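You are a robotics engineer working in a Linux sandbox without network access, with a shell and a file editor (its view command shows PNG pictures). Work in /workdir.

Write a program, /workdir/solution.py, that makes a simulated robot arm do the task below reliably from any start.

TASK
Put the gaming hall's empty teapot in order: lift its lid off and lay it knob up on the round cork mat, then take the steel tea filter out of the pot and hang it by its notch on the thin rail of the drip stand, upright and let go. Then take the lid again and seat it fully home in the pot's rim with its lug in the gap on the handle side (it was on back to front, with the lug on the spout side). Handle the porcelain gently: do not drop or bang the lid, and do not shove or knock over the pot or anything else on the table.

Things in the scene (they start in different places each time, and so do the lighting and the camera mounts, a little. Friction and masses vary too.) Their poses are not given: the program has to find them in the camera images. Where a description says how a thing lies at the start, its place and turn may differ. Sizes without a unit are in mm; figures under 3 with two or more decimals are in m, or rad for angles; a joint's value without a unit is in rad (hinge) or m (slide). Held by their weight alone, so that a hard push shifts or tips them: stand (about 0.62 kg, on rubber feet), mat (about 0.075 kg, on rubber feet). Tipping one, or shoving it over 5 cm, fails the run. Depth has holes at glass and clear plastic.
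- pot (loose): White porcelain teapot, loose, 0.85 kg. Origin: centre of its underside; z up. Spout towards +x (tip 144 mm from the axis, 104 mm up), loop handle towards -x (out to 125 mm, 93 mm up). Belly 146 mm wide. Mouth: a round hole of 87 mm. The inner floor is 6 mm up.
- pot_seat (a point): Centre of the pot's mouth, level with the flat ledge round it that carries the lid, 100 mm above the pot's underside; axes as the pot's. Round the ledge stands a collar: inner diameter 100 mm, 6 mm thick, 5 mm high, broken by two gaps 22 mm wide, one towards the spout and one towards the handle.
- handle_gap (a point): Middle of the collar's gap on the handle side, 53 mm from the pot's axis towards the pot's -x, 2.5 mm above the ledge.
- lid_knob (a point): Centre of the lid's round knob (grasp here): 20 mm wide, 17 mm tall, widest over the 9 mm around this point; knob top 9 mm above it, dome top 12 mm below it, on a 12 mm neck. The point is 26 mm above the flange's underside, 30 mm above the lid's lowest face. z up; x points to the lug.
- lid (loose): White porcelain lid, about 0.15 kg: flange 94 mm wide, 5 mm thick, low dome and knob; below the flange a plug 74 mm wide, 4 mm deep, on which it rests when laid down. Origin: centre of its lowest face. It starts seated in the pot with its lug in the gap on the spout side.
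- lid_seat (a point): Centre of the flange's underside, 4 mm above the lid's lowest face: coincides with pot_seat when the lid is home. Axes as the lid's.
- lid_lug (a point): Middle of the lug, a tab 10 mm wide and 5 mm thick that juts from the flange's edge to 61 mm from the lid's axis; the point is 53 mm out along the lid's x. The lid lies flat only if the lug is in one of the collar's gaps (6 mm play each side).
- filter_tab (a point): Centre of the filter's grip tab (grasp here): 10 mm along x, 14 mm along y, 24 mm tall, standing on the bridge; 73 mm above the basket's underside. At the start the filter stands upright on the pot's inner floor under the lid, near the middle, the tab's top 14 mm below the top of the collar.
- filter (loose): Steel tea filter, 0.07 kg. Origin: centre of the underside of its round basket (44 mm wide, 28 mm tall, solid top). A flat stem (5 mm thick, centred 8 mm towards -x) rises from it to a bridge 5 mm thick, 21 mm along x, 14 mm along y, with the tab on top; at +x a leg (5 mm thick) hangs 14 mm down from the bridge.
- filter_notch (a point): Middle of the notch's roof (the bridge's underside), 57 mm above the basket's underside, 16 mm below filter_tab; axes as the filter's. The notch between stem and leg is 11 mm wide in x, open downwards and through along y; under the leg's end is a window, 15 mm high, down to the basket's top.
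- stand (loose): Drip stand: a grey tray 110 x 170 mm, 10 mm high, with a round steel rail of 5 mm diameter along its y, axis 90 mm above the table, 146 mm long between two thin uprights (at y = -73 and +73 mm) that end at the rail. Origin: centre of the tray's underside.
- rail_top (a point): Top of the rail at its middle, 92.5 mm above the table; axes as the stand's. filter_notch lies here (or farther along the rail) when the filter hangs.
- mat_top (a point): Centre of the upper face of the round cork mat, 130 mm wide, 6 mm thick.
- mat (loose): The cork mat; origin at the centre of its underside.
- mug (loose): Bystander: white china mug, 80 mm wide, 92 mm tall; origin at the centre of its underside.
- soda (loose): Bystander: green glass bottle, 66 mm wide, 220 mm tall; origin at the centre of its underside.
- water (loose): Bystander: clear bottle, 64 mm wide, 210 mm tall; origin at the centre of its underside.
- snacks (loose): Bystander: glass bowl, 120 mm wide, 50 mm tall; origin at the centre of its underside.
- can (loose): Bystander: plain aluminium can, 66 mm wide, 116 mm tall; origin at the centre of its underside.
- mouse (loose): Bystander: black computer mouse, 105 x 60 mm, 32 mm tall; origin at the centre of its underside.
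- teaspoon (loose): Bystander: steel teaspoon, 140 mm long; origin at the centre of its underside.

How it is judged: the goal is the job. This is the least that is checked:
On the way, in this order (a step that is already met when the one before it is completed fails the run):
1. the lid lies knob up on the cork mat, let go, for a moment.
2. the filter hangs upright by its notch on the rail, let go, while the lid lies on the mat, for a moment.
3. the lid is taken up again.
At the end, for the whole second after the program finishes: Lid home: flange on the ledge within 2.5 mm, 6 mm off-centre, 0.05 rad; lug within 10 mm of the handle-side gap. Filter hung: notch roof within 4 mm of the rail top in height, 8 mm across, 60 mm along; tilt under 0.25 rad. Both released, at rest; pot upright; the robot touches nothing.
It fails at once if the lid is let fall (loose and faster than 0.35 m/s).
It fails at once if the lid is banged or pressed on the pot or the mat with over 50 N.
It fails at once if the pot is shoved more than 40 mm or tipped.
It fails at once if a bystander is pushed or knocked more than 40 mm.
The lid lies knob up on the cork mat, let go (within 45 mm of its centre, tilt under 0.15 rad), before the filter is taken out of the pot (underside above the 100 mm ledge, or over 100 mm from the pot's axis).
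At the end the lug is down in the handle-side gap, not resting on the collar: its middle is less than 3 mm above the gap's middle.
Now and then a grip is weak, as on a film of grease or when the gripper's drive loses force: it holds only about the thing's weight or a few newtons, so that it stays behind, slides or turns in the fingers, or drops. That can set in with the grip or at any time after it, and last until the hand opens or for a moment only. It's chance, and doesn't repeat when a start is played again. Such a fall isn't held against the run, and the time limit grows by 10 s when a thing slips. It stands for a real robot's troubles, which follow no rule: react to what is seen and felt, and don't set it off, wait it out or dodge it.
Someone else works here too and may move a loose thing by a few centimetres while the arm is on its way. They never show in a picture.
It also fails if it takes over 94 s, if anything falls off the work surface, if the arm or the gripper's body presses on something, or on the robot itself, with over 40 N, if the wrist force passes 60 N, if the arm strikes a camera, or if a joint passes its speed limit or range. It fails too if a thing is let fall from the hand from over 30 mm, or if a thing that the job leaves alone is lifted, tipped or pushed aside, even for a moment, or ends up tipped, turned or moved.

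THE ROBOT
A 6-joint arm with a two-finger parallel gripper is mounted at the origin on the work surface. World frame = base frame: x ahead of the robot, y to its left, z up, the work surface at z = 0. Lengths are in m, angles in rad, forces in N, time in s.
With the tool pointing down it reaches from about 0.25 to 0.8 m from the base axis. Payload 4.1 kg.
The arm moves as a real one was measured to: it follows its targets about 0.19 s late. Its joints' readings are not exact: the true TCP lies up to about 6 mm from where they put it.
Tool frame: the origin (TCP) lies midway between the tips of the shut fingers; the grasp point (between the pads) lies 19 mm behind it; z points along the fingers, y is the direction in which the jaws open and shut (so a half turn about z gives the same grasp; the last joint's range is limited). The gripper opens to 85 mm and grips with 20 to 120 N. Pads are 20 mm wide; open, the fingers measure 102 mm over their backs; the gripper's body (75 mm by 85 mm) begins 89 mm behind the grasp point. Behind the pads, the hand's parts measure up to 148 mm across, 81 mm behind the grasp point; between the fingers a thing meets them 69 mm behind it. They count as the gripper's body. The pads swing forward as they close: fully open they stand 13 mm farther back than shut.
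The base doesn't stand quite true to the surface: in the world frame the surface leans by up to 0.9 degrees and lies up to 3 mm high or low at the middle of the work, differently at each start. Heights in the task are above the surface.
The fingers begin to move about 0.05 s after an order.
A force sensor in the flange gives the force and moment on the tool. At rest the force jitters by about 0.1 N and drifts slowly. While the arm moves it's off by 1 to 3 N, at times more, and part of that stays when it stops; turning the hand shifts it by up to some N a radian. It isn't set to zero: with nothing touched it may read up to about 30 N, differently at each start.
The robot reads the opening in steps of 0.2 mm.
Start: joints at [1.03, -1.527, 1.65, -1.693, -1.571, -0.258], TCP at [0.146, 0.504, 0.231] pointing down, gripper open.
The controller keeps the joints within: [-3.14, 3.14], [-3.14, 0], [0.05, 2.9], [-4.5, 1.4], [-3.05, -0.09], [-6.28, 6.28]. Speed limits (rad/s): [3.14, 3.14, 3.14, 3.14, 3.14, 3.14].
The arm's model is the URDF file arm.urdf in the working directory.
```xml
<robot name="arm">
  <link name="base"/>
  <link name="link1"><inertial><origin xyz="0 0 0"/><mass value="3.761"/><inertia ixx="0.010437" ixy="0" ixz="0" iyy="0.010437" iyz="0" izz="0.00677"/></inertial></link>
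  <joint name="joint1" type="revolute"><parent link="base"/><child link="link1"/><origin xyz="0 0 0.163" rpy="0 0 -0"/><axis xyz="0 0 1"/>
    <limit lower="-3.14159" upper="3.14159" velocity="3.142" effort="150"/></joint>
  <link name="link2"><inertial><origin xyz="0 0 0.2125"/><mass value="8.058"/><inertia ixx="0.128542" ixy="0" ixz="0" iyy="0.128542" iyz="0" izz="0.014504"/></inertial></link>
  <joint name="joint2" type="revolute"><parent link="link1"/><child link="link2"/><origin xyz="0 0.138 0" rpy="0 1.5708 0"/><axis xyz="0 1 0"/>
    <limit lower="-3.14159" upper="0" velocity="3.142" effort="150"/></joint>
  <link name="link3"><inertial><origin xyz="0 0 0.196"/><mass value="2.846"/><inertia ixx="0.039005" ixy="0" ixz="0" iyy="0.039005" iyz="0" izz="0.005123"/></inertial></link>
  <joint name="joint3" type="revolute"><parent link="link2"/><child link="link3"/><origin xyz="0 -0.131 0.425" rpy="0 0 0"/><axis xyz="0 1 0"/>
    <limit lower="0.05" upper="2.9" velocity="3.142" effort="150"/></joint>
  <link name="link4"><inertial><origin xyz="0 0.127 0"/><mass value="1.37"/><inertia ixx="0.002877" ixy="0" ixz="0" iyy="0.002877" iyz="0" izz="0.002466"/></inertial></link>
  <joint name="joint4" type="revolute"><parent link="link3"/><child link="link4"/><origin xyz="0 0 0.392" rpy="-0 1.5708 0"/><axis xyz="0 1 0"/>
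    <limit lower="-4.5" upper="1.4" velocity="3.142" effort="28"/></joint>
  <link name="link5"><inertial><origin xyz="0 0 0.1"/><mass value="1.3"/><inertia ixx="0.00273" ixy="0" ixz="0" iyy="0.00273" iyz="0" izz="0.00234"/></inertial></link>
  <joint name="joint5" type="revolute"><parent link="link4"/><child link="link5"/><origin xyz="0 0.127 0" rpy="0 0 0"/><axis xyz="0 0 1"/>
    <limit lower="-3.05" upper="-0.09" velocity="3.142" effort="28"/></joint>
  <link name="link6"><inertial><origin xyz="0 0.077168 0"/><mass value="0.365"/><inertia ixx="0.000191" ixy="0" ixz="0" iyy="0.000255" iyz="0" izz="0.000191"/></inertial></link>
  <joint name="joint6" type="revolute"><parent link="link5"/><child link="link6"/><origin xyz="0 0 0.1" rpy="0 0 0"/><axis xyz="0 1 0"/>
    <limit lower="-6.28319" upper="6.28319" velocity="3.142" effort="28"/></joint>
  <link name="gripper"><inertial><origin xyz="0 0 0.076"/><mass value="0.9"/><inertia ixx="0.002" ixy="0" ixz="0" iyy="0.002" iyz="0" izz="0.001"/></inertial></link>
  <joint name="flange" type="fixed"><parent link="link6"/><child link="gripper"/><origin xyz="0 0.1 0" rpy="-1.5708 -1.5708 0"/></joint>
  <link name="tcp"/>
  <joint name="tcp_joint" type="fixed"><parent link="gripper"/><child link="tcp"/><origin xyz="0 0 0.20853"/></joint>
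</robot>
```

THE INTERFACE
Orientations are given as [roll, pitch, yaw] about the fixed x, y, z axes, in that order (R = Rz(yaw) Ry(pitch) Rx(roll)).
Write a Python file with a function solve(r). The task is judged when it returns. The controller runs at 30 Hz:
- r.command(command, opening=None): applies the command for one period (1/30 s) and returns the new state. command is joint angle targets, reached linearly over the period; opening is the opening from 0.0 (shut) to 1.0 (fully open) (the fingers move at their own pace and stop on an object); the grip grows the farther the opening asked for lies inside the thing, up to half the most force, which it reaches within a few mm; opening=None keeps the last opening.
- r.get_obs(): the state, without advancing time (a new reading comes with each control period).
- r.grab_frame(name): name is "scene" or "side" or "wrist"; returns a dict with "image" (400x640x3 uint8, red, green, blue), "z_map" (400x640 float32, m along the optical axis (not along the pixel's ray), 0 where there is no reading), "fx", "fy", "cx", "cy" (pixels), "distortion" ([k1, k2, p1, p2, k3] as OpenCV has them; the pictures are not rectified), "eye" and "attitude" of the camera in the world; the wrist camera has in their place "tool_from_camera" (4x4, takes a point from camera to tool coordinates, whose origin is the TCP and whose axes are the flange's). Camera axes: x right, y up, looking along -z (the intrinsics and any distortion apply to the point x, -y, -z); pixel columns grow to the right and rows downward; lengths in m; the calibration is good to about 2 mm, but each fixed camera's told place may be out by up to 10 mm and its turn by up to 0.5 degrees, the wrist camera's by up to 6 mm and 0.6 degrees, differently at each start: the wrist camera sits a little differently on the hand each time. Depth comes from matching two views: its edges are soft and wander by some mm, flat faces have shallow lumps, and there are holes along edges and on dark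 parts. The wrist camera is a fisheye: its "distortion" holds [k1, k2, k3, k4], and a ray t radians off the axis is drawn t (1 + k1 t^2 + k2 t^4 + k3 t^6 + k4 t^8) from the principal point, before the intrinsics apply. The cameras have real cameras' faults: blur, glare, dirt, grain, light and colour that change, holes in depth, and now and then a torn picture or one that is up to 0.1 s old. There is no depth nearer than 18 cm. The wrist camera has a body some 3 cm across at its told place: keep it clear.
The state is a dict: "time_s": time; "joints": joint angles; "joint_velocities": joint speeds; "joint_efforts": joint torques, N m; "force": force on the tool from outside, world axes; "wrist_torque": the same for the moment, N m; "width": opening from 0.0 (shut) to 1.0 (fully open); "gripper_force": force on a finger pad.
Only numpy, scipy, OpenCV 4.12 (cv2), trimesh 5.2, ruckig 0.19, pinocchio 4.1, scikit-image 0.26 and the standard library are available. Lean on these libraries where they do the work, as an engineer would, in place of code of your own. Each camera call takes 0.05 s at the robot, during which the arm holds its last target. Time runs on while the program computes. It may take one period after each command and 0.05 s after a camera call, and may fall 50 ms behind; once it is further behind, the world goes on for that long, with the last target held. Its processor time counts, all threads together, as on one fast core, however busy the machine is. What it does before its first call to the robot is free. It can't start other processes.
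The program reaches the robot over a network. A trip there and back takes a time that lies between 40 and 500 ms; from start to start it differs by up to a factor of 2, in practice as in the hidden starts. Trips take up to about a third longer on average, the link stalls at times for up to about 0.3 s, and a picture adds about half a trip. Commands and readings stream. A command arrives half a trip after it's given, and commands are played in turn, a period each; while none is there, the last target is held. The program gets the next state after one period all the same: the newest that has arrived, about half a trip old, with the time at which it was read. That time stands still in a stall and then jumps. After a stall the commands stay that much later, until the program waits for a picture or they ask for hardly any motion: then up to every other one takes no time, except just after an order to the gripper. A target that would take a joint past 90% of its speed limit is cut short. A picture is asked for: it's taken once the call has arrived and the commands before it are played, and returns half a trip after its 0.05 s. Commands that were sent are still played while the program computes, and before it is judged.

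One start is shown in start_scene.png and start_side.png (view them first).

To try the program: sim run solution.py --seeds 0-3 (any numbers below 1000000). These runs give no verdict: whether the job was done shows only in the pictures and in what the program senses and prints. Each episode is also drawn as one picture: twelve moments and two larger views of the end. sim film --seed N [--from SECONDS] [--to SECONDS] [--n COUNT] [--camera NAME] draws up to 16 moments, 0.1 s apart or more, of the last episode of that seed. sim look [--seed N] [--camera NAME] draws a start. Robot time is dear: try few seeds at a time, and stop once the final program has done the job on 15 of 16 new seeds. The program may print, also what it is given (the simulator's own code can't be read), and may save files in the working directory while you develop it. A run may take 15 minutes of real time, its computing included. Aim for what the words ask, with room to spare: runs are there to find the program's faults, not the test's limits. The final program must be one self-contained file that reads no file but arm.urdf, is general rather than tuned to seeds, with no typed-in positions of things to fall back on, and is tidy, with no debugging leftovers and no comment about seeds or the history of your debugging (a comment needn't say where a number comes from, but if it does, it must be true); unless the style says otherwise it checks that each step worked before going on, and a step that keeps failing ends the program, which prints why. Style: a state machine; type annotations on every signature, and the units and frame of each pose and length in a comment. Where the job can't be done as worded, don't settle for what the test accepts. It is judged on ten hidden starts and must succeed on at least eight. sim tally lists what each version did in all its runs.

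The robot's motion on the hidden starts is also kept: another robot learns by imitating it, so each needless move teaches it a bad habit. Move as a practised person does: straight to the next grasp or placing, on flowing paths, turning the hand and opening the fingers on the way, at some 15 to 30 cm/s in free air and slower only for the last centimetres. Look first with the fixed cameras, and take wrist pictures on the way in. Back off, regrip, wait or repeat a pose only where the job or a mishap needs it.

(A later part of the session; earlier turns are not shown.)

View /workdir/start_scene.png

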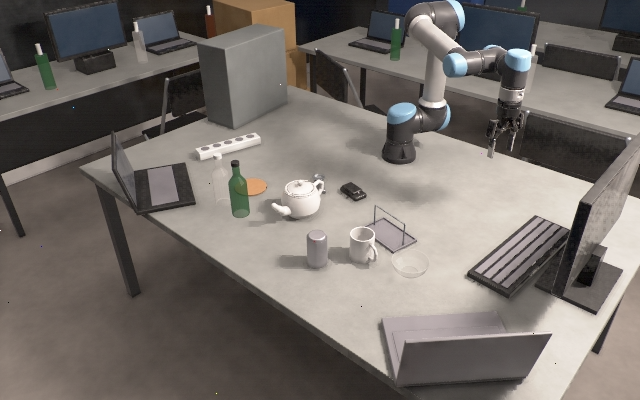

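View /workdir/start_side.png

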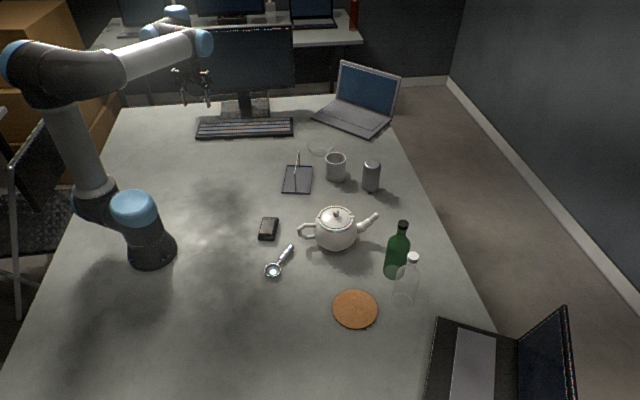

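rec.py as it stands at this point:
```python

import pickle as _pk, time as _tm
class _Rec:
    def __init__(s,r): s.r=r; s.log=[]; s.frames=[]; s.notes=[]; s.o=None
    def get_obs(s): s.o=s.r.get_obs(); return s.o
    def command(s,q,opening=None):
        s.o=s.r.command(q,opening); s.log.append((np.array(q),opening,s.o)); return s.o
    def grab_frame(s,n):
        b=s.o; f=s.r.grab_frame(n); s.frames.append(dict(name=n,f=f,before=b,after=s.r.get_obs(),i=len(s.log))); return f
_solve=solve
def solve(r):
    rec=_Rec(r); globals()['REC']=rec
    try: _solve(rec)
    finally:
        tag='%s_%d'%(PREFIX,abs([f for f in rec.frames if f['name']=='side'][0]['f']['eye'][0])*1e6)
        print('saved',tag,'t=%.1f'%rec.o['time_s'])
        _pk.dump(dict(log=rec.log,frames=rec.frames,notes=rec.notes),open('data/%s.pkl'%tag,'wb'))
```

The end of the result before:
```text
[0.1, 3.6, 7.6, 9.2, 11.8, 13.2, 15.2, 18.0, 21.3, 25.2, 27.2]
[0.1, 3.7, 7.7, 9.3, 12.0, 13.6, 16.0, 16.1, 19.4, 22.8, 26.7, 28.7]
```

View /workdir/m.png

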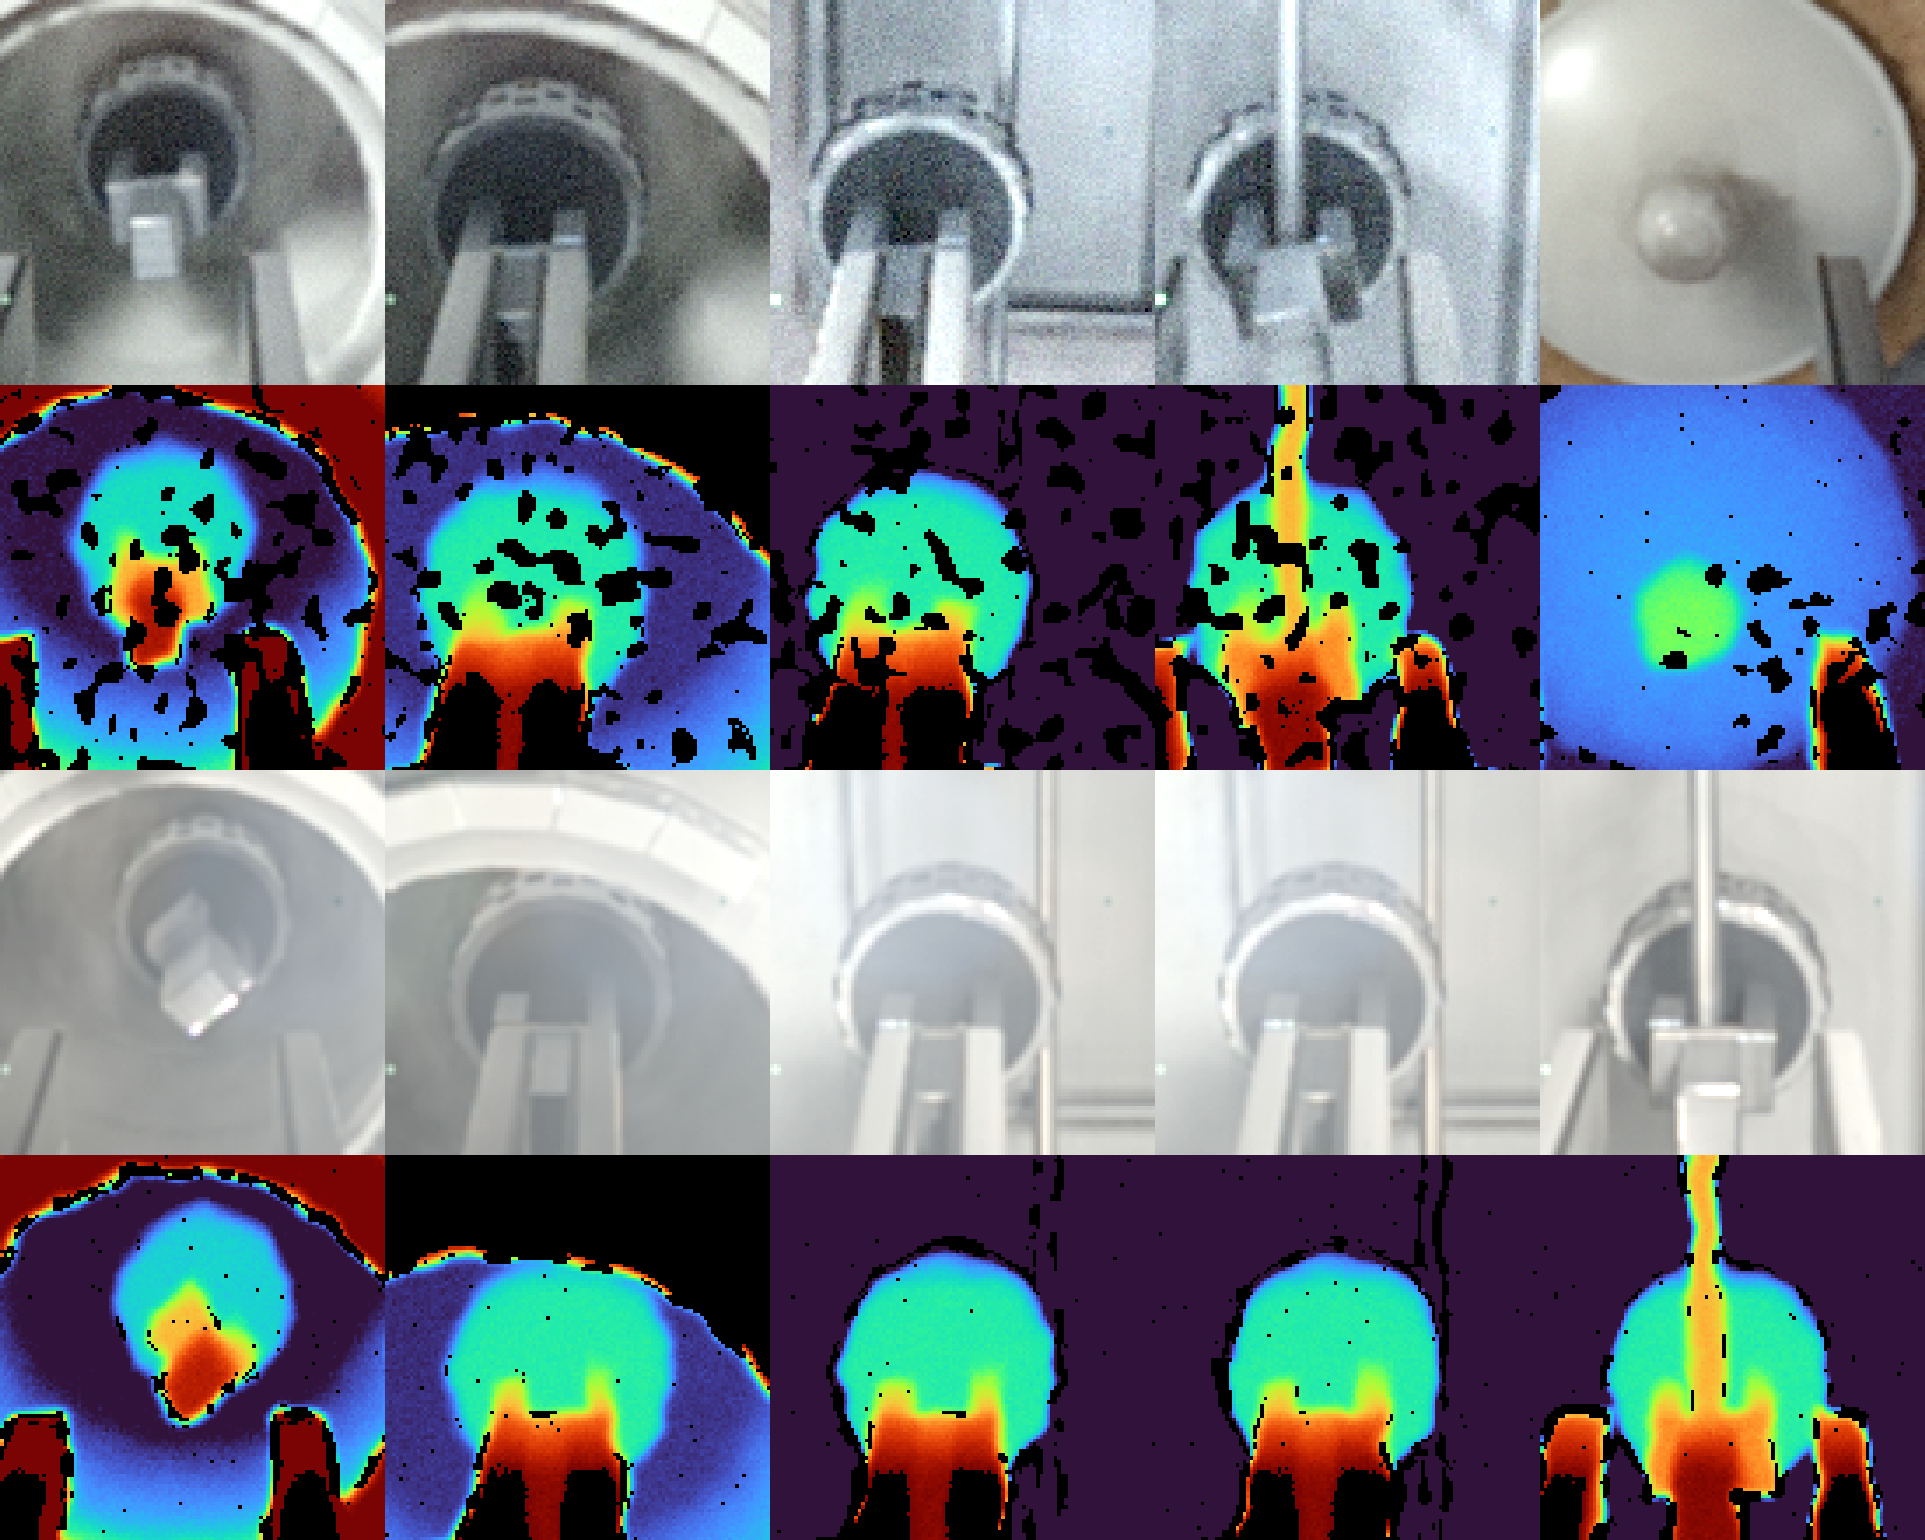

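```bash
cd /workdir; cat > t3.py <<'E'
exec(open('load.py').read())
np.set_printoptions(linewidth=200,precision=2,suppress=True)
def S(v): return Scan(v,v.tool@np.diag([1.,-1,-1,1]))
PADS=np.array([[[5, -10, 66], [12, 10, 130]], [[-12, -10, 66], [-5, 10, 130]]]) / 1000
cases=[]
for fn,idx,truth in [('e1_397310',[12,13,14,15],.79),('e1_411006',[12,13,14,15],-1.67),('e1_428235',[12,13,14,15],.59),('r_428235',[4],.59),('r_411006',[4],-1.67)]:
    d,V=load('data/%s.pkl'%fn)
    for i in idx:
        s=S(V[i]);F,e=find_filter(s,V[i].hand[:2],.02)
        if abs(wrap(yaw_of(F)-truth))>1.5:F=F@placed(np.zeros(3),np.pi);e=-e
        cases.append((s,F,False));print(fn,i,round(e*1e3,1),yaw_of(F))
pickle.dump(None,open('/tmp/x','wb'))
def raw(eye,rays,boxes):
    inverse = 1 / np.moveaxis(rays, -1, 0)
    depth = (BASKET_TOP - eye[2]) * inverse[2]
    for box in (boxes - eye):
        low, high = box[0][:, None, None] * inverse, box[1][:, None, None] * inverse
        enter, leave = np.minimum(low, high).max(axis=0), np.maximum(low, high).min(axis=0)
        depth = np.where(enter < leave, np.minimum(enter, depth), depth)
    return depth
ims=[]
for s,F,_ in cases:
    v=s.view;c,r=np.round(v.lens.project(from_local(.057*UP,F),v.mount)).astype(int);h=28
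    rays=cv2.resize(v.lens.rays[r-h:r+h,c-h:c+h],None,fx=3,fy=3)@v.mount[:3,:3].T;dep=v.depth[r-h:r+h,c-h:c+h]
    def model(p):
        G=shifted(F,p[0]/1e3,p[1]/1e3)@placed(np.zeros(3),p[2]/10);B=FILTER_BOXES.copy();B[2,:,1]=[-p[4]/1e3,p[4]/1e3]
        e=to_local(v.mount[:3,3],G);g=raw(e,rays@G[:3,:3],B[:0]);m=g-raw(e,rays@G[:3,:3],B)
        return cv2.resize(cv2.GaussianBlur(m,(0,0),3*abs(p[3])+.1),None,fx=1/3,fy=1/3,interpolation=cv2.INTER_AREA),g[1::3,1::3]
    g=model([0,0,0,1,7])[1];o=np.maximum(g-dep,0);m=(dep>0)&(o<.066);m[h+3:]=0
    res=optimize.least_squares(lambda p:(model(p)[0]-o)[m]*1e3,[.1,.1,.1,1.5,7],diff_step=None,jac=lambda p:np.stack([(model(p+e)[0]-model(p-e)[0])[m]*1e3/.5 for e in np.eye(5)*.25],1),max_nfev=15)
    print(res.x,np.sqrt(np.mean(res.fun**2)))
    oo=o.copy();oo[dep==0]=np.nan
    ims.append(cv2.resize(np.vstack([lib.cm(oo,0,.06),lib.cm(model(res.x)[0],0,.06)]),None,fx=4,fy=4,interpolation=0))
grid(ims,7)
E
python t3.py
```

View /workdir/m.png

```text
e1_397310 12 2.2 0.8854967486521943
e1_397310 13 0.1 0.6854563634053943
e1_397310 14 2.3 0.7854580621753287
e1_397310 15 1.1 0.8854852599955828
e1_411006 12 2.5 -1.6705920160935532
e1_411006 13 0.4 -1.670526322154419
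e1_411006 14 4.2 -1.6705248125492593
e1_411006 15 4.0 -1.670536816627681
e1_428235 12 2.8 0.59270228331752
e1_428235 13 1.6 0.592695978134197
e1_428235 14 -0.7 0.49269518472604074
e1_428235 15 2.5 0.592694587706438
r_428235 4 1.0 0.3926959268671914
r_411006 4 1.6 -1.4706335767349652
[-0.25  0.34 -0.19  1.79  4.35] 1.4292615340540071
[-0.26 -0.83 -0.26  1.68  5.13] 1.791233884699347
[ 0.15  0.25 -0.75  1.45  5.03] 1.8159251241716705
[ 0.24 -0.49 -0.36  1.55  7.39] 1.8181099374928336
[ 0.12 -0.33  0.63  1.48  6.85] 1.6640354109985727
[1.17 0.11 0.49 1.7  6.57] 1.4175941952650915
[0.49 1.18 0.71 1.47 7.74] 1.5201300511235827
[-0.02  0.42  0.85  1.57  7.04] 1.5786830058000647
[-0.52  0.3   0.05  1.75  6.78] 1.4203935827969651
[-0.42  0.14 -0.7   2.    5.41] 2.097598606444935
[ 0.26  0.38 -0.07  1.52  5.41] 1.189387529515025
[ 0.78 -0.51 -0.57  1.17  6.67] 1.2648223376433756
[ 0.03 -0.5   0.19  1.85  6.56] 1.7332662560016037
[-0.68  1.21 -1.36  1.62  7.63] 1.1971918165686541
```

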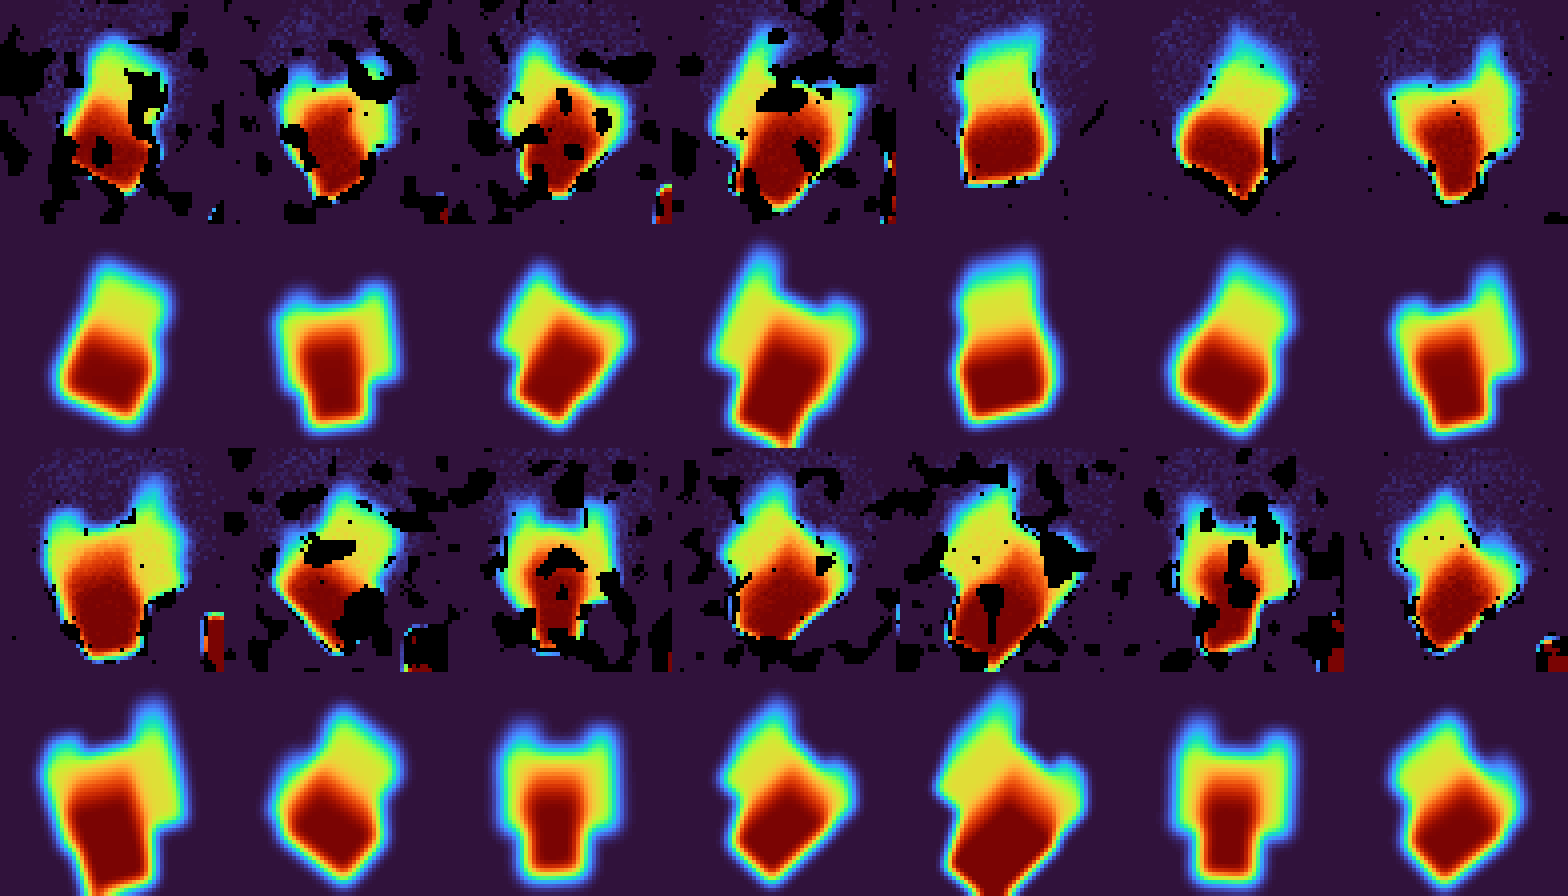

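```bash
cd /workdir; cat > t4.py <<'E'
exec(open('load.py').read())
np.set_printoptions(linewidth=250,precision=0,suppress=True)
def S(v): return Scan(v,v.tool@np.diag([1.,-1,-1,1]))
PADS=np.array([[[5, -10, 66], [12, 10, 130]], [[-12, -10, 66], [-5, 10, 130]]]) / 1000
cases=[]
for fn,idx,truth in [('e1_397310',[12,13,14,15],.79),('e1_411006',[12,13,14,15],-1.67),('e1_428235',[12,13,14,15],.59),('r_428235',[4],.59),('r_411006',[4],-1.67)]:
    d,V=load('data/%s.pkl'%fn)
    for i in idx:
        s=S(V[i]);F,e=find_filter(s,V[i].hand[:2],.02)
        if abs(wrap(yaw_of(F)-truth))>1.5:F=F@placed(np.zeros(3),np.pi);e=-e
        cases.append((s,F,FILTER_BOXES))
for fn,idx,sg in [('r_428235',[5,6],-1),('r_411006',[5,6,7],1)]:
    d,V=load('data/%s.pkl'%fn)
    for i in idx:
        s=S(V[i]);F=s.hand@placed(-.066*UP,sg*np.pi/2);F=find_in_hand(s,F,BASKET_LID,BASKET_RING);cases.append((s,F,np.vstack([FILTER_BOXES,PADS])))
def raw(eye,rays,boxes):
    inverse = 1 / np.moveaxis(rays, -1, 0)
    depth = (BASKET_TOP - eye[2]) * inverse[2]
    for box in (boxes - eye):
        low, high = box[0][:, None, None] * inverse, box[1][:, None, None] * inverse
        enter, leave = np.minimum(low, high).max(axis=0), np.maximum(low, high).min(axis=0)
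        depth = np.where(enter < leave, np.minimum(enter, depth), depth)
    return depth
pre=[]
for s,F,B in cases:
    v=s.view;c,r=np.round(v.lens.project(from_local(.046*UP,F),v.mount)).astype(int);h=26
    rays=cv2.resize(v.lens.rays[r-h:r+h,c-h:c+h],None,fx=2,fy=2)@v.mount[:3,:3].T;dep=v.depth[r-h:r+h,c-h:c+h]
    ms=[]
    for t in(0,np.pi):
        G=F@placed(np.zeros(3),t);e=to_local(v.mount[:3,3],G);g=raw(e,rays@G[:3,:3],B[:0]);ms.append(cv2.resize(g-raw(e,rays@G[:3,:3],B),None,fx=.5,fy=.5,interpolation=cv2.INTER_AREA))
    g=cv2.resize(g,None,fx=.5,fy=.5,interpolation=cv2.INTER_AREA);pre.append((ms,g-dep,dep>0))
def ev(ms,o,valid,blur,L,sn,reach):
    n=len(o);ms=[cv2.GaussianBlur(m*1e3,(0,0),blur).astype(np.float32) for m in ms];o=o*1e3
    mask=valid&(cv2.dilate((abs(ms[0]-ms[1])>1).astype(np.uint8),np.ones((reach,reach)))>0)&(o>-3)
    yy,xx=np.nonzero(mask);k=np.arange(0,n+1,L);kx,ky=[a.ravel() for a in np.meshgrid(k,k)]
    Bs=np.exp(-((xx[:,None]-kx)**2+(yy[:,None]-ky)**2)/(1.*L*L));Bs=np.c_[Bs[:,Bs.max(0)>.2],np.ones(len(xx))*2];K=Bs.shape[1];out=[]
    for m in ms:
        gy,gx=np.gradient(m);w=np.zeros(2*K)
        for it in range(5):
            at=[yy+Bs@w[K:],xx+Bs@w[:K]];f=lambda a:ndimage.map_coordinates(a,at,order=1,mode='nearest')
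            r=(o[mask]-f(m))/sn;J=np.c_[Bs*f(gx)[:,None],Bs*f(gy)[:,None]]/sn
            cost=r@r+w@w
            w=w+np.linalg.solve(J.T@J+np.eye(2*K),J.T@r-w)
        out.append(cost)
    return out[1]-out[0]
import itertools
for p in itertools.product([1.5,1.9],[6,10],[1.5,3.],[7,15]):
    e=np.array([ev(*c,*p) for c in pre]);print(p,'%.2f'%(e.mean()/e.std()),e/e.mean()*100,e.mean())
E
OMP_NUM_THREADS=1 python t4.py
```

```text
(1.5, 6, 1.5, 7) 1.81 [ 65.  36.  53.  60.  50.  92.  75. 145.  99.  58.  69. 105.  32.  69. 148. 194. 201. 137. 213.] 35.833062302439096
(1.5, 6, 1.5, 15) 1.12 [ 54.  31.  46.  48.  51.  80.  66. 158.  78.  38.  68.  96.  28.  59. 125. 146. 170. 127. 433.] 44.09285404364075
(1.5, 6, 3.0, 7) 1.83 [ 59.  36.  57.  65.  40.  89. 104. 132. 102.  56.  64. 113.  28.  62. 180. 195. 192. 139. 187.] 23.003226030673908
(1.5, 6, 3.0, 15) 0.42 [  90.   53.   89.  100.   43.  147.  167.  211.  149.   73.  111.  191.   40.   96.  281.  325.  297.  279. -843.] 15.392733578415358
(1.5, 10, 1.5, 7) 2.23 [ 82.  56.  69.  44.  49.  59. 107. 100. 119.  54. 128. 122.  31. 121. 127. 171. 199. 110. 154.] 68.10380923225902
(1.5, 10, 1.5, 15) 1.49 [ 65.  42.  54.  34.  12.  62. 100. 114.  94.  34. 115. 105.  19. 104. 128. 154. 163. 237. 264.] 94.42901522266548
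(1.5, 10, 3.0, 7) 1.94 [ 56.  46.  54.  53.  52.  64. 111. 112. 107.  49. 111. 127.  27.  82. 179. 205. 186. 125. 155.] 37.545247226649316
(1.5, 10, 3.0, 15) 1.52 [ 44.  39.  57.  43.  32.  61. 107. 105.  98.  43. 104. 114.  19.  82. 161. 187. 173. 148. 286.] 46.33099349092205
(1.9, 6, 1.5, 7) 1.62 [ 71.  48.  46.  72.  24.  76.  63. 156.  98.  40.  58. 109.  24.  78. 158. 216. 220. 146. 196.] 31.561670668649327
(1.9, 6, 1.5, 15) 0.29 [  13.    9.    7.   13.    4.   14.   12.   32.   17.    8.   11.   22.    4.   14.   28.   41.   37.   38. 1576.] 179.87934970512893
(1.9, 6, 3.0, 7) 1.67 [ 65.  48.  46.  61.  25.  68.  94. 127. 109.  49.  49. 109.  26.  80. 193. 206. 203. 152. 189.] 20.36155905333065
(1.9, 6, 3.0, 15) 1.33 [ 57.  38.  43.  55.  15.  64.  86. 112.  90.  41.  54. 105.  19.  69. 178. 205. 180. 175. 315.] 23.751766914297804
(1.9, 10, 1.5, 7) 1.96 [ 87.  75.  62.  42.  36.  45.  88.  90. 113.  33. 136. 115.  24. 152. 140. 185. 200. 132. 145.] 60.138976954152916
(1.9, 10, 1.5, 15) 1.70 [ 69.  53.  57.  46.   8.  58. 101.  83.  96.  35. 140. 106.  15. 141. 166. 200. 198. 180. 147.] 74.04086672381864
(1.9, 10, 3.0, 7) 1.78 [ 63.  58.  45.  48.  39.  51.  99.  95. 115.  45.  99. 113.  23. 108. 193. 222. 187. 140. 156.] 32.41687448291137
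(1.9, 10, 3.0, 15) 1.72 [ 57.  47.  54.  48.  26.  52. 110. 107. 111.  40. 101. 108.  19. 110. 193. 216. 188. 160. 153.] 37.59490441711792
```

```bash
cd /workdir; cat > tr.py <<'E'
import sys,pickle,lib,numpy as np
np.set_printoptions(linewidth=200,precision=1,suppress=True)
d=pickle.load(open('data/r_%s.pkl'%sys.argv[1],'rb'));a,b=map(float,sys.argv[2:4]);st=int(sys.argv[4]) if len(sys.argv)>4 else 1
for q,op,o in d['log'][::st]:
    if a<=o['time_s']<=b:
        T=lib.fk(o['joints']);print('%.2f'%o['time_s'],lib.fk(q)[:3,3]*1e3,T[:3,3]*1e3,'%.2f'%np.arctan2(T[1,0],T[0,0]),'F',o['force'],'op %.0f w %.1f gf %.0f'%(op*85,o['width']*85,o['gripper_force']))
E
python tr.py 428235 3.3 5.7;echo; python tr.py 428235 16.0 18.1 2
```

```text
3.31 [533.5 -74.2 164.7] [519.5 -52.4 167.4] 1.29 F [ 1.1 -8.  -4.4] op 45 w 45.0 gf 0
3.34 [533.3 -73.9 164.8] [522.7 -57.3 166.8] 1.29 F [ 0.9 -8.7 -4.8] op 45 w 45.0 gf 0
3.38 [532.9 -73.4 164.8] [525.3 -61.4 166.3] 1.29 F [ 1.5 -8.8 -4.2] op 45 w 45.0 gf 0
3.41 [532.5 -72.8 164.9] [527.4 -64.8 165.8] 1.29 F [ 2.4 -9.2 -3.4] op 45 w 45.0 gf 0
3.44 [532.2 -72.3 165. ] [529.1 -67.3 165.5] 1.29 F [ 1.7 -9.1 -3.1] op 45 w 45.0 gf 0
3.48 [532. -72. 165.] [530.2 -69.2 165.2] 1.29 F [ 2.4 -8.5 -3.7] op 45 w 45.0 gf 0
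3.51 [532. -72. 165.] [531.  -70.5 165.1] 1.29 F [ 1.4 -8.  -4.3] op 45 w 45.0 gf 0
3.68 [531.9 -72.2 164.9] [532. -72. 165.] 1.29 F [ 2.1 -7.6 -4.4] op 45 w 45.0 gf 0
3.72 [531.2 -73.3 164.4] [532. -72. 165.] 1.29 F [ 1.6 -7.8 -4.4] op 45 w 45.0 gf 0
3.75 [530.2 -74.9 163.2] [532. -72. 165.] 1.29 F [ 2.2 -7.5 -4.6] op 45 w 45.0 gf 0
3.78 [529.3 -76.5 161.3] [532. -72. 165.] 1.29 F [ 1.7 -7.5 -4.5] op 45 w 45.0 gf 0
3.82 [528.9 -77.2 158.8] [532.  -72.1 165. ] 1.29 F [ 2.5 -7.3 -4.7] op 45 w 45.0 gf 0
3.85 [529.  -76.9 155.5] [531.8 -72.4 164.8] 1.29 F [ 2.1 -6.9 -4.3] op 45 w 45.0 gf 0
3.88 [529.5 -76.2 151.7] [531.5 -72.9 164.5] 1.29 F [ 2.  -7.5 -3.7] op 45 w 45.0 gf 0
3.92 [529.7 -75.8 147.5] [531.1 -73.7 163.8] 1.29 F [ 1.3 -7.3 -3.5] op 45 w 45.0 gf 0
3.94 [529.7 -75.8 143. ] [530.7 -74.3 162.9] 1.29 F [ 1.5 -8.1 -3.7] op 45 w 45.0 gf 0
3.98 [529.7 -75.8 138.4] [530.3 -75.1 161.1] 1.29 F [ 0.9 -7.9 -3. ] op 45 w 45.0 gf 0
4.02 [529.7 -75.8 134. ] [530.1 -75.5 159. ] 1.29 F [ 0.9 -8.  -3.3] op 45 w 45.0 gf 0
4.05 [529.7 -75.8 129.8] [530.  -75.7 156.3] 1.29 F [ 1.1 -7.7 -3.1] op 45 w 45.0 gf 0
4.08 [529.7 -75.8 126.1] [530.  -75.8 153.2] 1.29 F [ 1.4 -7.9 -3.6] op 45 w 45.0 gf 0
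4.12 [529.7 -75.8 123. ] [530.  -75.8 149.7] 1.29 F [ 2.1 -8.6 -2.8] op 45 w 45.0 gf 0
4.15 [529.7 -75.8 120.6] [529.9 -75.8 145.9] 1.29 F [ 1.6 -8.5 -3. ] op 45 w 45.0 gf 0
4.18 [529.7 -75.8 118.9] [529.9 -75.8 142. ] 1.29 F [ 1.5 -8.8 -3.4] op 45 w 45.0 gf 0
4.22 [529.7 -75.8 117.8] [529.9 -75.8 138.1] 1.29 F [ 1.1 -9.  -4. ] op 45 w 45.0 gf 0
4.25 [529.7 -75.8 117.4] [529.9 -75.8 134.4] 1.29 F [ 1.1 -8.9 -4.1] op 45 w 45.0 gf 0
4.28 [529.7 -75.8 117.5] [529.8 -75.8 130.9] 1.29 F [ 1.1 -7.7 -4.2] op 45 w 45.0 gf 0
4.32 [529.7 -75.8 117.9] [529.8 -75.8 127.8] 1.29 F [ 1.8 -8.4 -4.1] op 45 w 45.0 gf 0
4.35 [529.7 -75.8 118.4] [529.7 -75.8 125.2] 1.29 F [ 0.7 -7.9 -4. ] op 45 w 45.0 gf 0
4.38 [529.7 -75.8 118.9] [529.7 -75.7 123.1] 1.29 F [ 1.1 -7.7 -4.3] op 45 w 45.0 gf 0
4.42 [529.7 -75.8 119.1] [529.6 -75.7 121.5] 1.29 F [ 1.4 -8.8 -4.1] op 45 w 45.0 gf 0
4.45 [529.7 -75.8 119.2] [529.7 -75.8 120.5] 1.29 F [ 1.1 -9.  -4.2] op 0 w 45.0 gf 0
4.48 [529.7 -75.8 119.2] [529.6 -75.7 119.8] 1.29 F [ 1.2 -8.8 -4. ] op 0 w 45.0 gf 0
4.52 [529.7 -75.8 119.2] [529.6 -75.7 119.4] 1.29 F [ 1.7 -8.9 -4.1] op 0 w 45.0 gf 0
4.55 [529.7 -75.8 119.2] [529.7 -75.7 119.2] 1.29 F [ 1.4 -8.6 -4.1] op 0 w 42.5 gf 0
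4.58 [529.7 -75.8 119.2] [529.7 -75.8 119.2] 1.29 F [ 1.4 -8.6 -3.8] op 0 w 37.9 gf 0
4.62 [529.7 -75.8 119.2] [529.7 -75.8 119.1] 1.29 F [ 1.4 -8.9 -4. ] op 0 w 32.9 gf 0
4.65 [529.7 -75.8 119.2] [529.7 -75.8 119.1] 1.29 F [ 1.3 -9.1 -3.7] op 0 w 28.0 gf 0
4.68 [529.7 -75.8 119.2] [529.7 -75.8 119.1] 1.29 F [ 1.5 -8.3 -4. ] op 0 w 22.9 gf 0
4.72 [529.7 -75.8 119.2] [529.7 -75.8 119.2] 1.29 F [-0.7 -7.6  3.7] op 0 w 18.2 gf 15
4.75 [529.7 -75.8 119.2] [529.9 -75.8 119.5] 1.29 F [ 0.5 -7.8  1.5] op 0 w 14.8 gf 61
4.78 [529.7 -75.8 119.4] [529.9 -75.8 119.5] 1.29 F [ 0.9 -8.   0.7] op 0 w 14.8 gf 61
4.82 [529.7 -75.8 120.7] [529.9 -75.8 119.5] 1.29 F [ 0.9 -7.8  1. ] op 0 w 14.8 gf 61
4.85 [529.7 -75.8 123.5] [529.9 -75.8 119.5] 1.29 F [ 1.1 -8.1  1. ] op 0 w 14.8 gf 61
4.88 [529.7 -75.8 127.8] [529.9 -75.8 119.6] 1.29 F [ 0.9 -8.3  0.2] op 0 w 14.8 gf 61
4.92 [529.7 -75.8 133.1] [529.9 -75.8 119.6] 1.29 F [ 2.4 -8.7 -3.5] op 0 w 14.8 gf 60
4.95 [529.7 -75.7 139. ] [529.7 -75.8 119.8] 1.29 F [ 1.4 -9.  -6.4] op 0 w 14.8 gf 60
4.98 [529.7 -75.3 145.1] [529.5 -75.7 120.4] 1.29 F [ 0.8 -9.5 -6.3] op 0 w 14.8 gf 60
5.02 [529.6 -74.  150.6] [529.4 -75.7 121.9] 1.29 F [ 1.5 -8.7 -6.3] op 0 w 14.8 gf 60
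5.05 [529.6 -71.8 155.2] [529.4 -75.6 124.3] 1.29 F [ 0.6 -8.2 -6.9] op 0 w 14.8 gf 60
5.08 [529.4 -68.6 158.4] [529.4 -75.6 127.5] 1.29 F [ 0.7 -7.6 -6.9] op 0 w 14.8 gf 60
5.12 [529.2 -64.2 160.1] [529.5 -75.5 131.4] 1.29 F [ 1.6 -8.4 -6.1] op 0 w 14.8 gf 60
5.15 [529.  -58.7 160.5] [529.6 -75.2 135.9] 1.29 F [ 1.5 -8.9 -5.5] op 0 w 14.8 gf 60
5.18 [528.8 -52.1 159.9] [529.7 -74.5 140.4] 1.29 F [ 1.3 -8.9 -4.9] op 0 w 14.8 gf 60
5.22 [528.5 -44.5 158.7] [529.7 -73.2 144.8] 1.30 F [ 1.7 -8.4 -5.5] op 0 w 14.8 gf 60
5.24 [528.1 -36.  157.6] [529.7 -71.8 147.8] 1.30 F [ 1.3 -8.5 -5.9] op 0 w 14.8 gf 60
5.28 [527.7 -26.8 157. ] [529.7 -68.4 151.8] 1.32 F [  1.2 -10.   -5.7] op 0 w 14.8 gf 60
5.32 [527.3 -17.  157. ] [529.6 -64.7 154.1] 1.33 F [ 1.3 -9.6 -3.9] op 0 w 14.8 gf 60
5.35 [526.9  -7.  157. ] [529.4 -60.  155.5] 1.35 F [  1.5 -11.2  -4.9] op 0 w 14.8 gf 60
5.38 [526.5   3.  157. ] [529.2 -54.4 156.3] 1.37 F [  1.3 -10.2  -6. ] op 0 w 14.8 gf 60
5.42 [526.1  12.9 157. ] [529.  -47.8 156.6] 1.39 F [  2.  -10.   -6.6] op 0 w 14.8 gf 60
5.45 [525.8  22.5 157. ] [528.7 -40.5 156.8] 1.41 F [ 2.1 -9.5 -6.1] op 0 w 14.8 gf 60
5.48 [525.4  31.8 157. ] [528.4 -32.5 156.8] 1.44 F [ 1.9 -8.3 -5.7] op 0 w 14.8 gf 60
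5.52 [525.   41.1 157. ] [528.1 -23.9 156.8] 1.47 F [ 2.4 -8.3 -4.5] op 0 w 14.8 gf 60
5.55 [524.6  50.5 157. ] [527.8 -15.  156.8] 1.51 F [ 3.1 -8.5 -5.2] op 0 w 14.8 gf 60
5.58 [524.3  59.8 157. ] [527.5  -5.8 156.9] 1.54 F [ 2.5 -7.7 -6. ] op 0 w 14.8 gf 60
5.62 [523.9  69.1 157. ] [527.2   3.4 156.8] 1.57 F [ 1.9 -7.1 -5.8] op 0 w 14.8 gf 60
5.65 [523.5  78.4 157. ] [526.8  12.7 156.9] 1.60 F [ 3.4 -7.2 -7.4] op 0 w 14.8 gf 60
5.68 [523.1  87.8 157. ] [526.5  22.  156.9] 1.64 F [ 2.8 -7.1 -6.4] op 0 w 14.8 gf 60

16.06 [ 380.9 -243.5  124.2] [ 374.4 -243.3  127. ] 1.55 F [ 1.9 -8.5 -5.3] op 0 w 5.7 gf 62
16.12 [ 386.2 -243.7  124.2] [ 375.2 -243.3  125. ] 1.55 F [ 1.8 -7.9 -4.9] op 0 w 5.7 gf 62
16.19 [ 392.1 -243.8  124.2] [ 377.1 -243.4  124.3] 1.55 F [ 1.5 -7.7 -4.6] op 0 w 5.7 gf 62
16.26 [ 397.8 -244.   124.2] [ 380.3 -243.5  124.2] 1.55 F [ 1.6 -7.1 -4.5] op 0 w 5.7 gf 62
16.32 [ 402.5 -244.1  124.2] [ 384.7 -243.7  124.2] 1.55 F [ 2.3 -6.9 -4.6] op 0 w 5.7 gf 62
16.39 [ 405.6 -244.1  124.2] [ 389.7 -243.8  124.2] 1.55 F [ 2.  -7.3 -4.9] op 0 w 5.7 gf 62
16.46 [ 407.1 -244.2  124.1] [ 394.7 -243.9  124.2] 1.55 F [ 2.2 -7.3 -5.1] op 0 w 5.7 gf 62
16.52 [ 407.2 -244.2  123.4] [ 399.2 -244.   124.2] 1.55 F [ 2.  -7.2 -5.3] op 0 w 5.7 gf 62
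16.59 [ 406.6 -244.2  121.7] [ 402.6 -244.1  124.1] 1.55 F [ 2.2 -7.2 -4.6] op 0 w 5.7 gf 62
16.66 [ 406.2 -244.2  119.1] [ 404.8 -244.1  123.9] 1.55 F [ 2.  -7.1 -4.3] op 0 w 5.7 gf 62
16.73 [ 406.2 -244.2  115.8] [ 405.8 -244.2  123.2] 1.55 F [ 1.6 -7.2 -4. ] op 0 w 5.7 gf 62
16.78 [ 406.2 -244.2  112.4] [ 406.1 -244.2  122. ] 1.55 F [ 1.8 -7.8 -4.4] op 0 w 5.7 gf 62
16.86 [ 406.2 -244.2  109.5] [ 406.2 -244.2  119.6] 1.55 F [ 2.4 -6.9 -4.6] op 0 w 5.7 gf 62
16.92 [ 406.2 -244.2  107.6] [ 406.1 -244.1  117.2] 1.55 F [ 2.6 -7.7 -4.2] op 0 w 5.7 gf 62
16.99 [ 406.2 -244.2  106.6] [ 406.2 -244.1  113.9] 1.55 F [ 1.9 -7.8 -4.1] op 0 w 5.7 gf 62
17.06 [ 406.2 -244.2  106.5] [ 406.1 -244.1  111.3] 1.55 F [ 2.2 -7.8 -4.2] op 0 w 5.7 gf 62
17.12 [ 406.2 -244.2  106.9] [ 406.1 -244.1  109.2] 1.55 F [ 2.1 -6.8 -4.3] op 0 w 5.7 gf 62
17.19 [ 406.2 -244.2  107.2] [ 406.1 -244.1  107.9] 1.55 F [ 2.3 -6.4 -4.9] op 0 w 5.7 gf 62
17.26 [ 406.2 -244.2  105.6] [ 406.1 -244.1  107.3] 1.55 F [ 2.  -7.3 -4.5] op 0 w 5.7 gf 62
17.32 [ 406.2 -244.2  105.8] [ 406.1 -244.1  107.1] 1.55 F [ 2.1 -7.  -4.3] op 0 w 5.7 gf 62
17.39 [ 406.2 -244.2  105.2] [ 406.1 -244.1  106.6] 1.55 F [ 2.7 -7.5 -4.6] op 0 w 5.7 gf 62
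17.46 [ 406.2 -244.2  104.6] [ 406.1 -244.1  106.1] 1.55 F [ 2.6 -7.2 -4. ] op 0 w 5.7 gf 62
17.52 [ 406.2 -244.2  104.5] [ 406.1 -244.1  105.8] 1.55 F [ 2.7 -7.4 -3.9] op 0 w 5.7 gf 62
17.59 [ 406.2 -244.2  104. ] [ 406.2 -244.2  105.5] 1.55 F [ 1.8 -6.   1.6] op 0 w 5.7 gf 63
17.66 [ 406.2 -244.2  105.5] [ 406.3 -244.3  105.3] 1.55 F [ 0.7 -5.6  5.1] op 34 w 5.7 gf 63
17.73 [ 406.2 -244.2  105.5] [ 406.4 -244.4  105.2] 1.55 F [ 2.4 -6.6  2.2] op 34 w 8.4 gf 32
17.79 [ 406.2 -244.2  105.5] [ 406.2 -244.2  105.1] 1.55 F [ 2.4 -6.6 -3.7] op 34 w 17.9 gf 0
17.86 [ 406.2 -244.2  105.5] [ 406.2 -244.2  105.2] 1.55 F [ 2.6 -6.5 -3.2] op 34 w 27.8 gf 0
18.06 [ 406.2 -244.2  106.9] [ 406.2 -244.2  105.4] 1.55 F [ 2.6 -6.7 -3.3] op 45 w 33.9 gf 0
```

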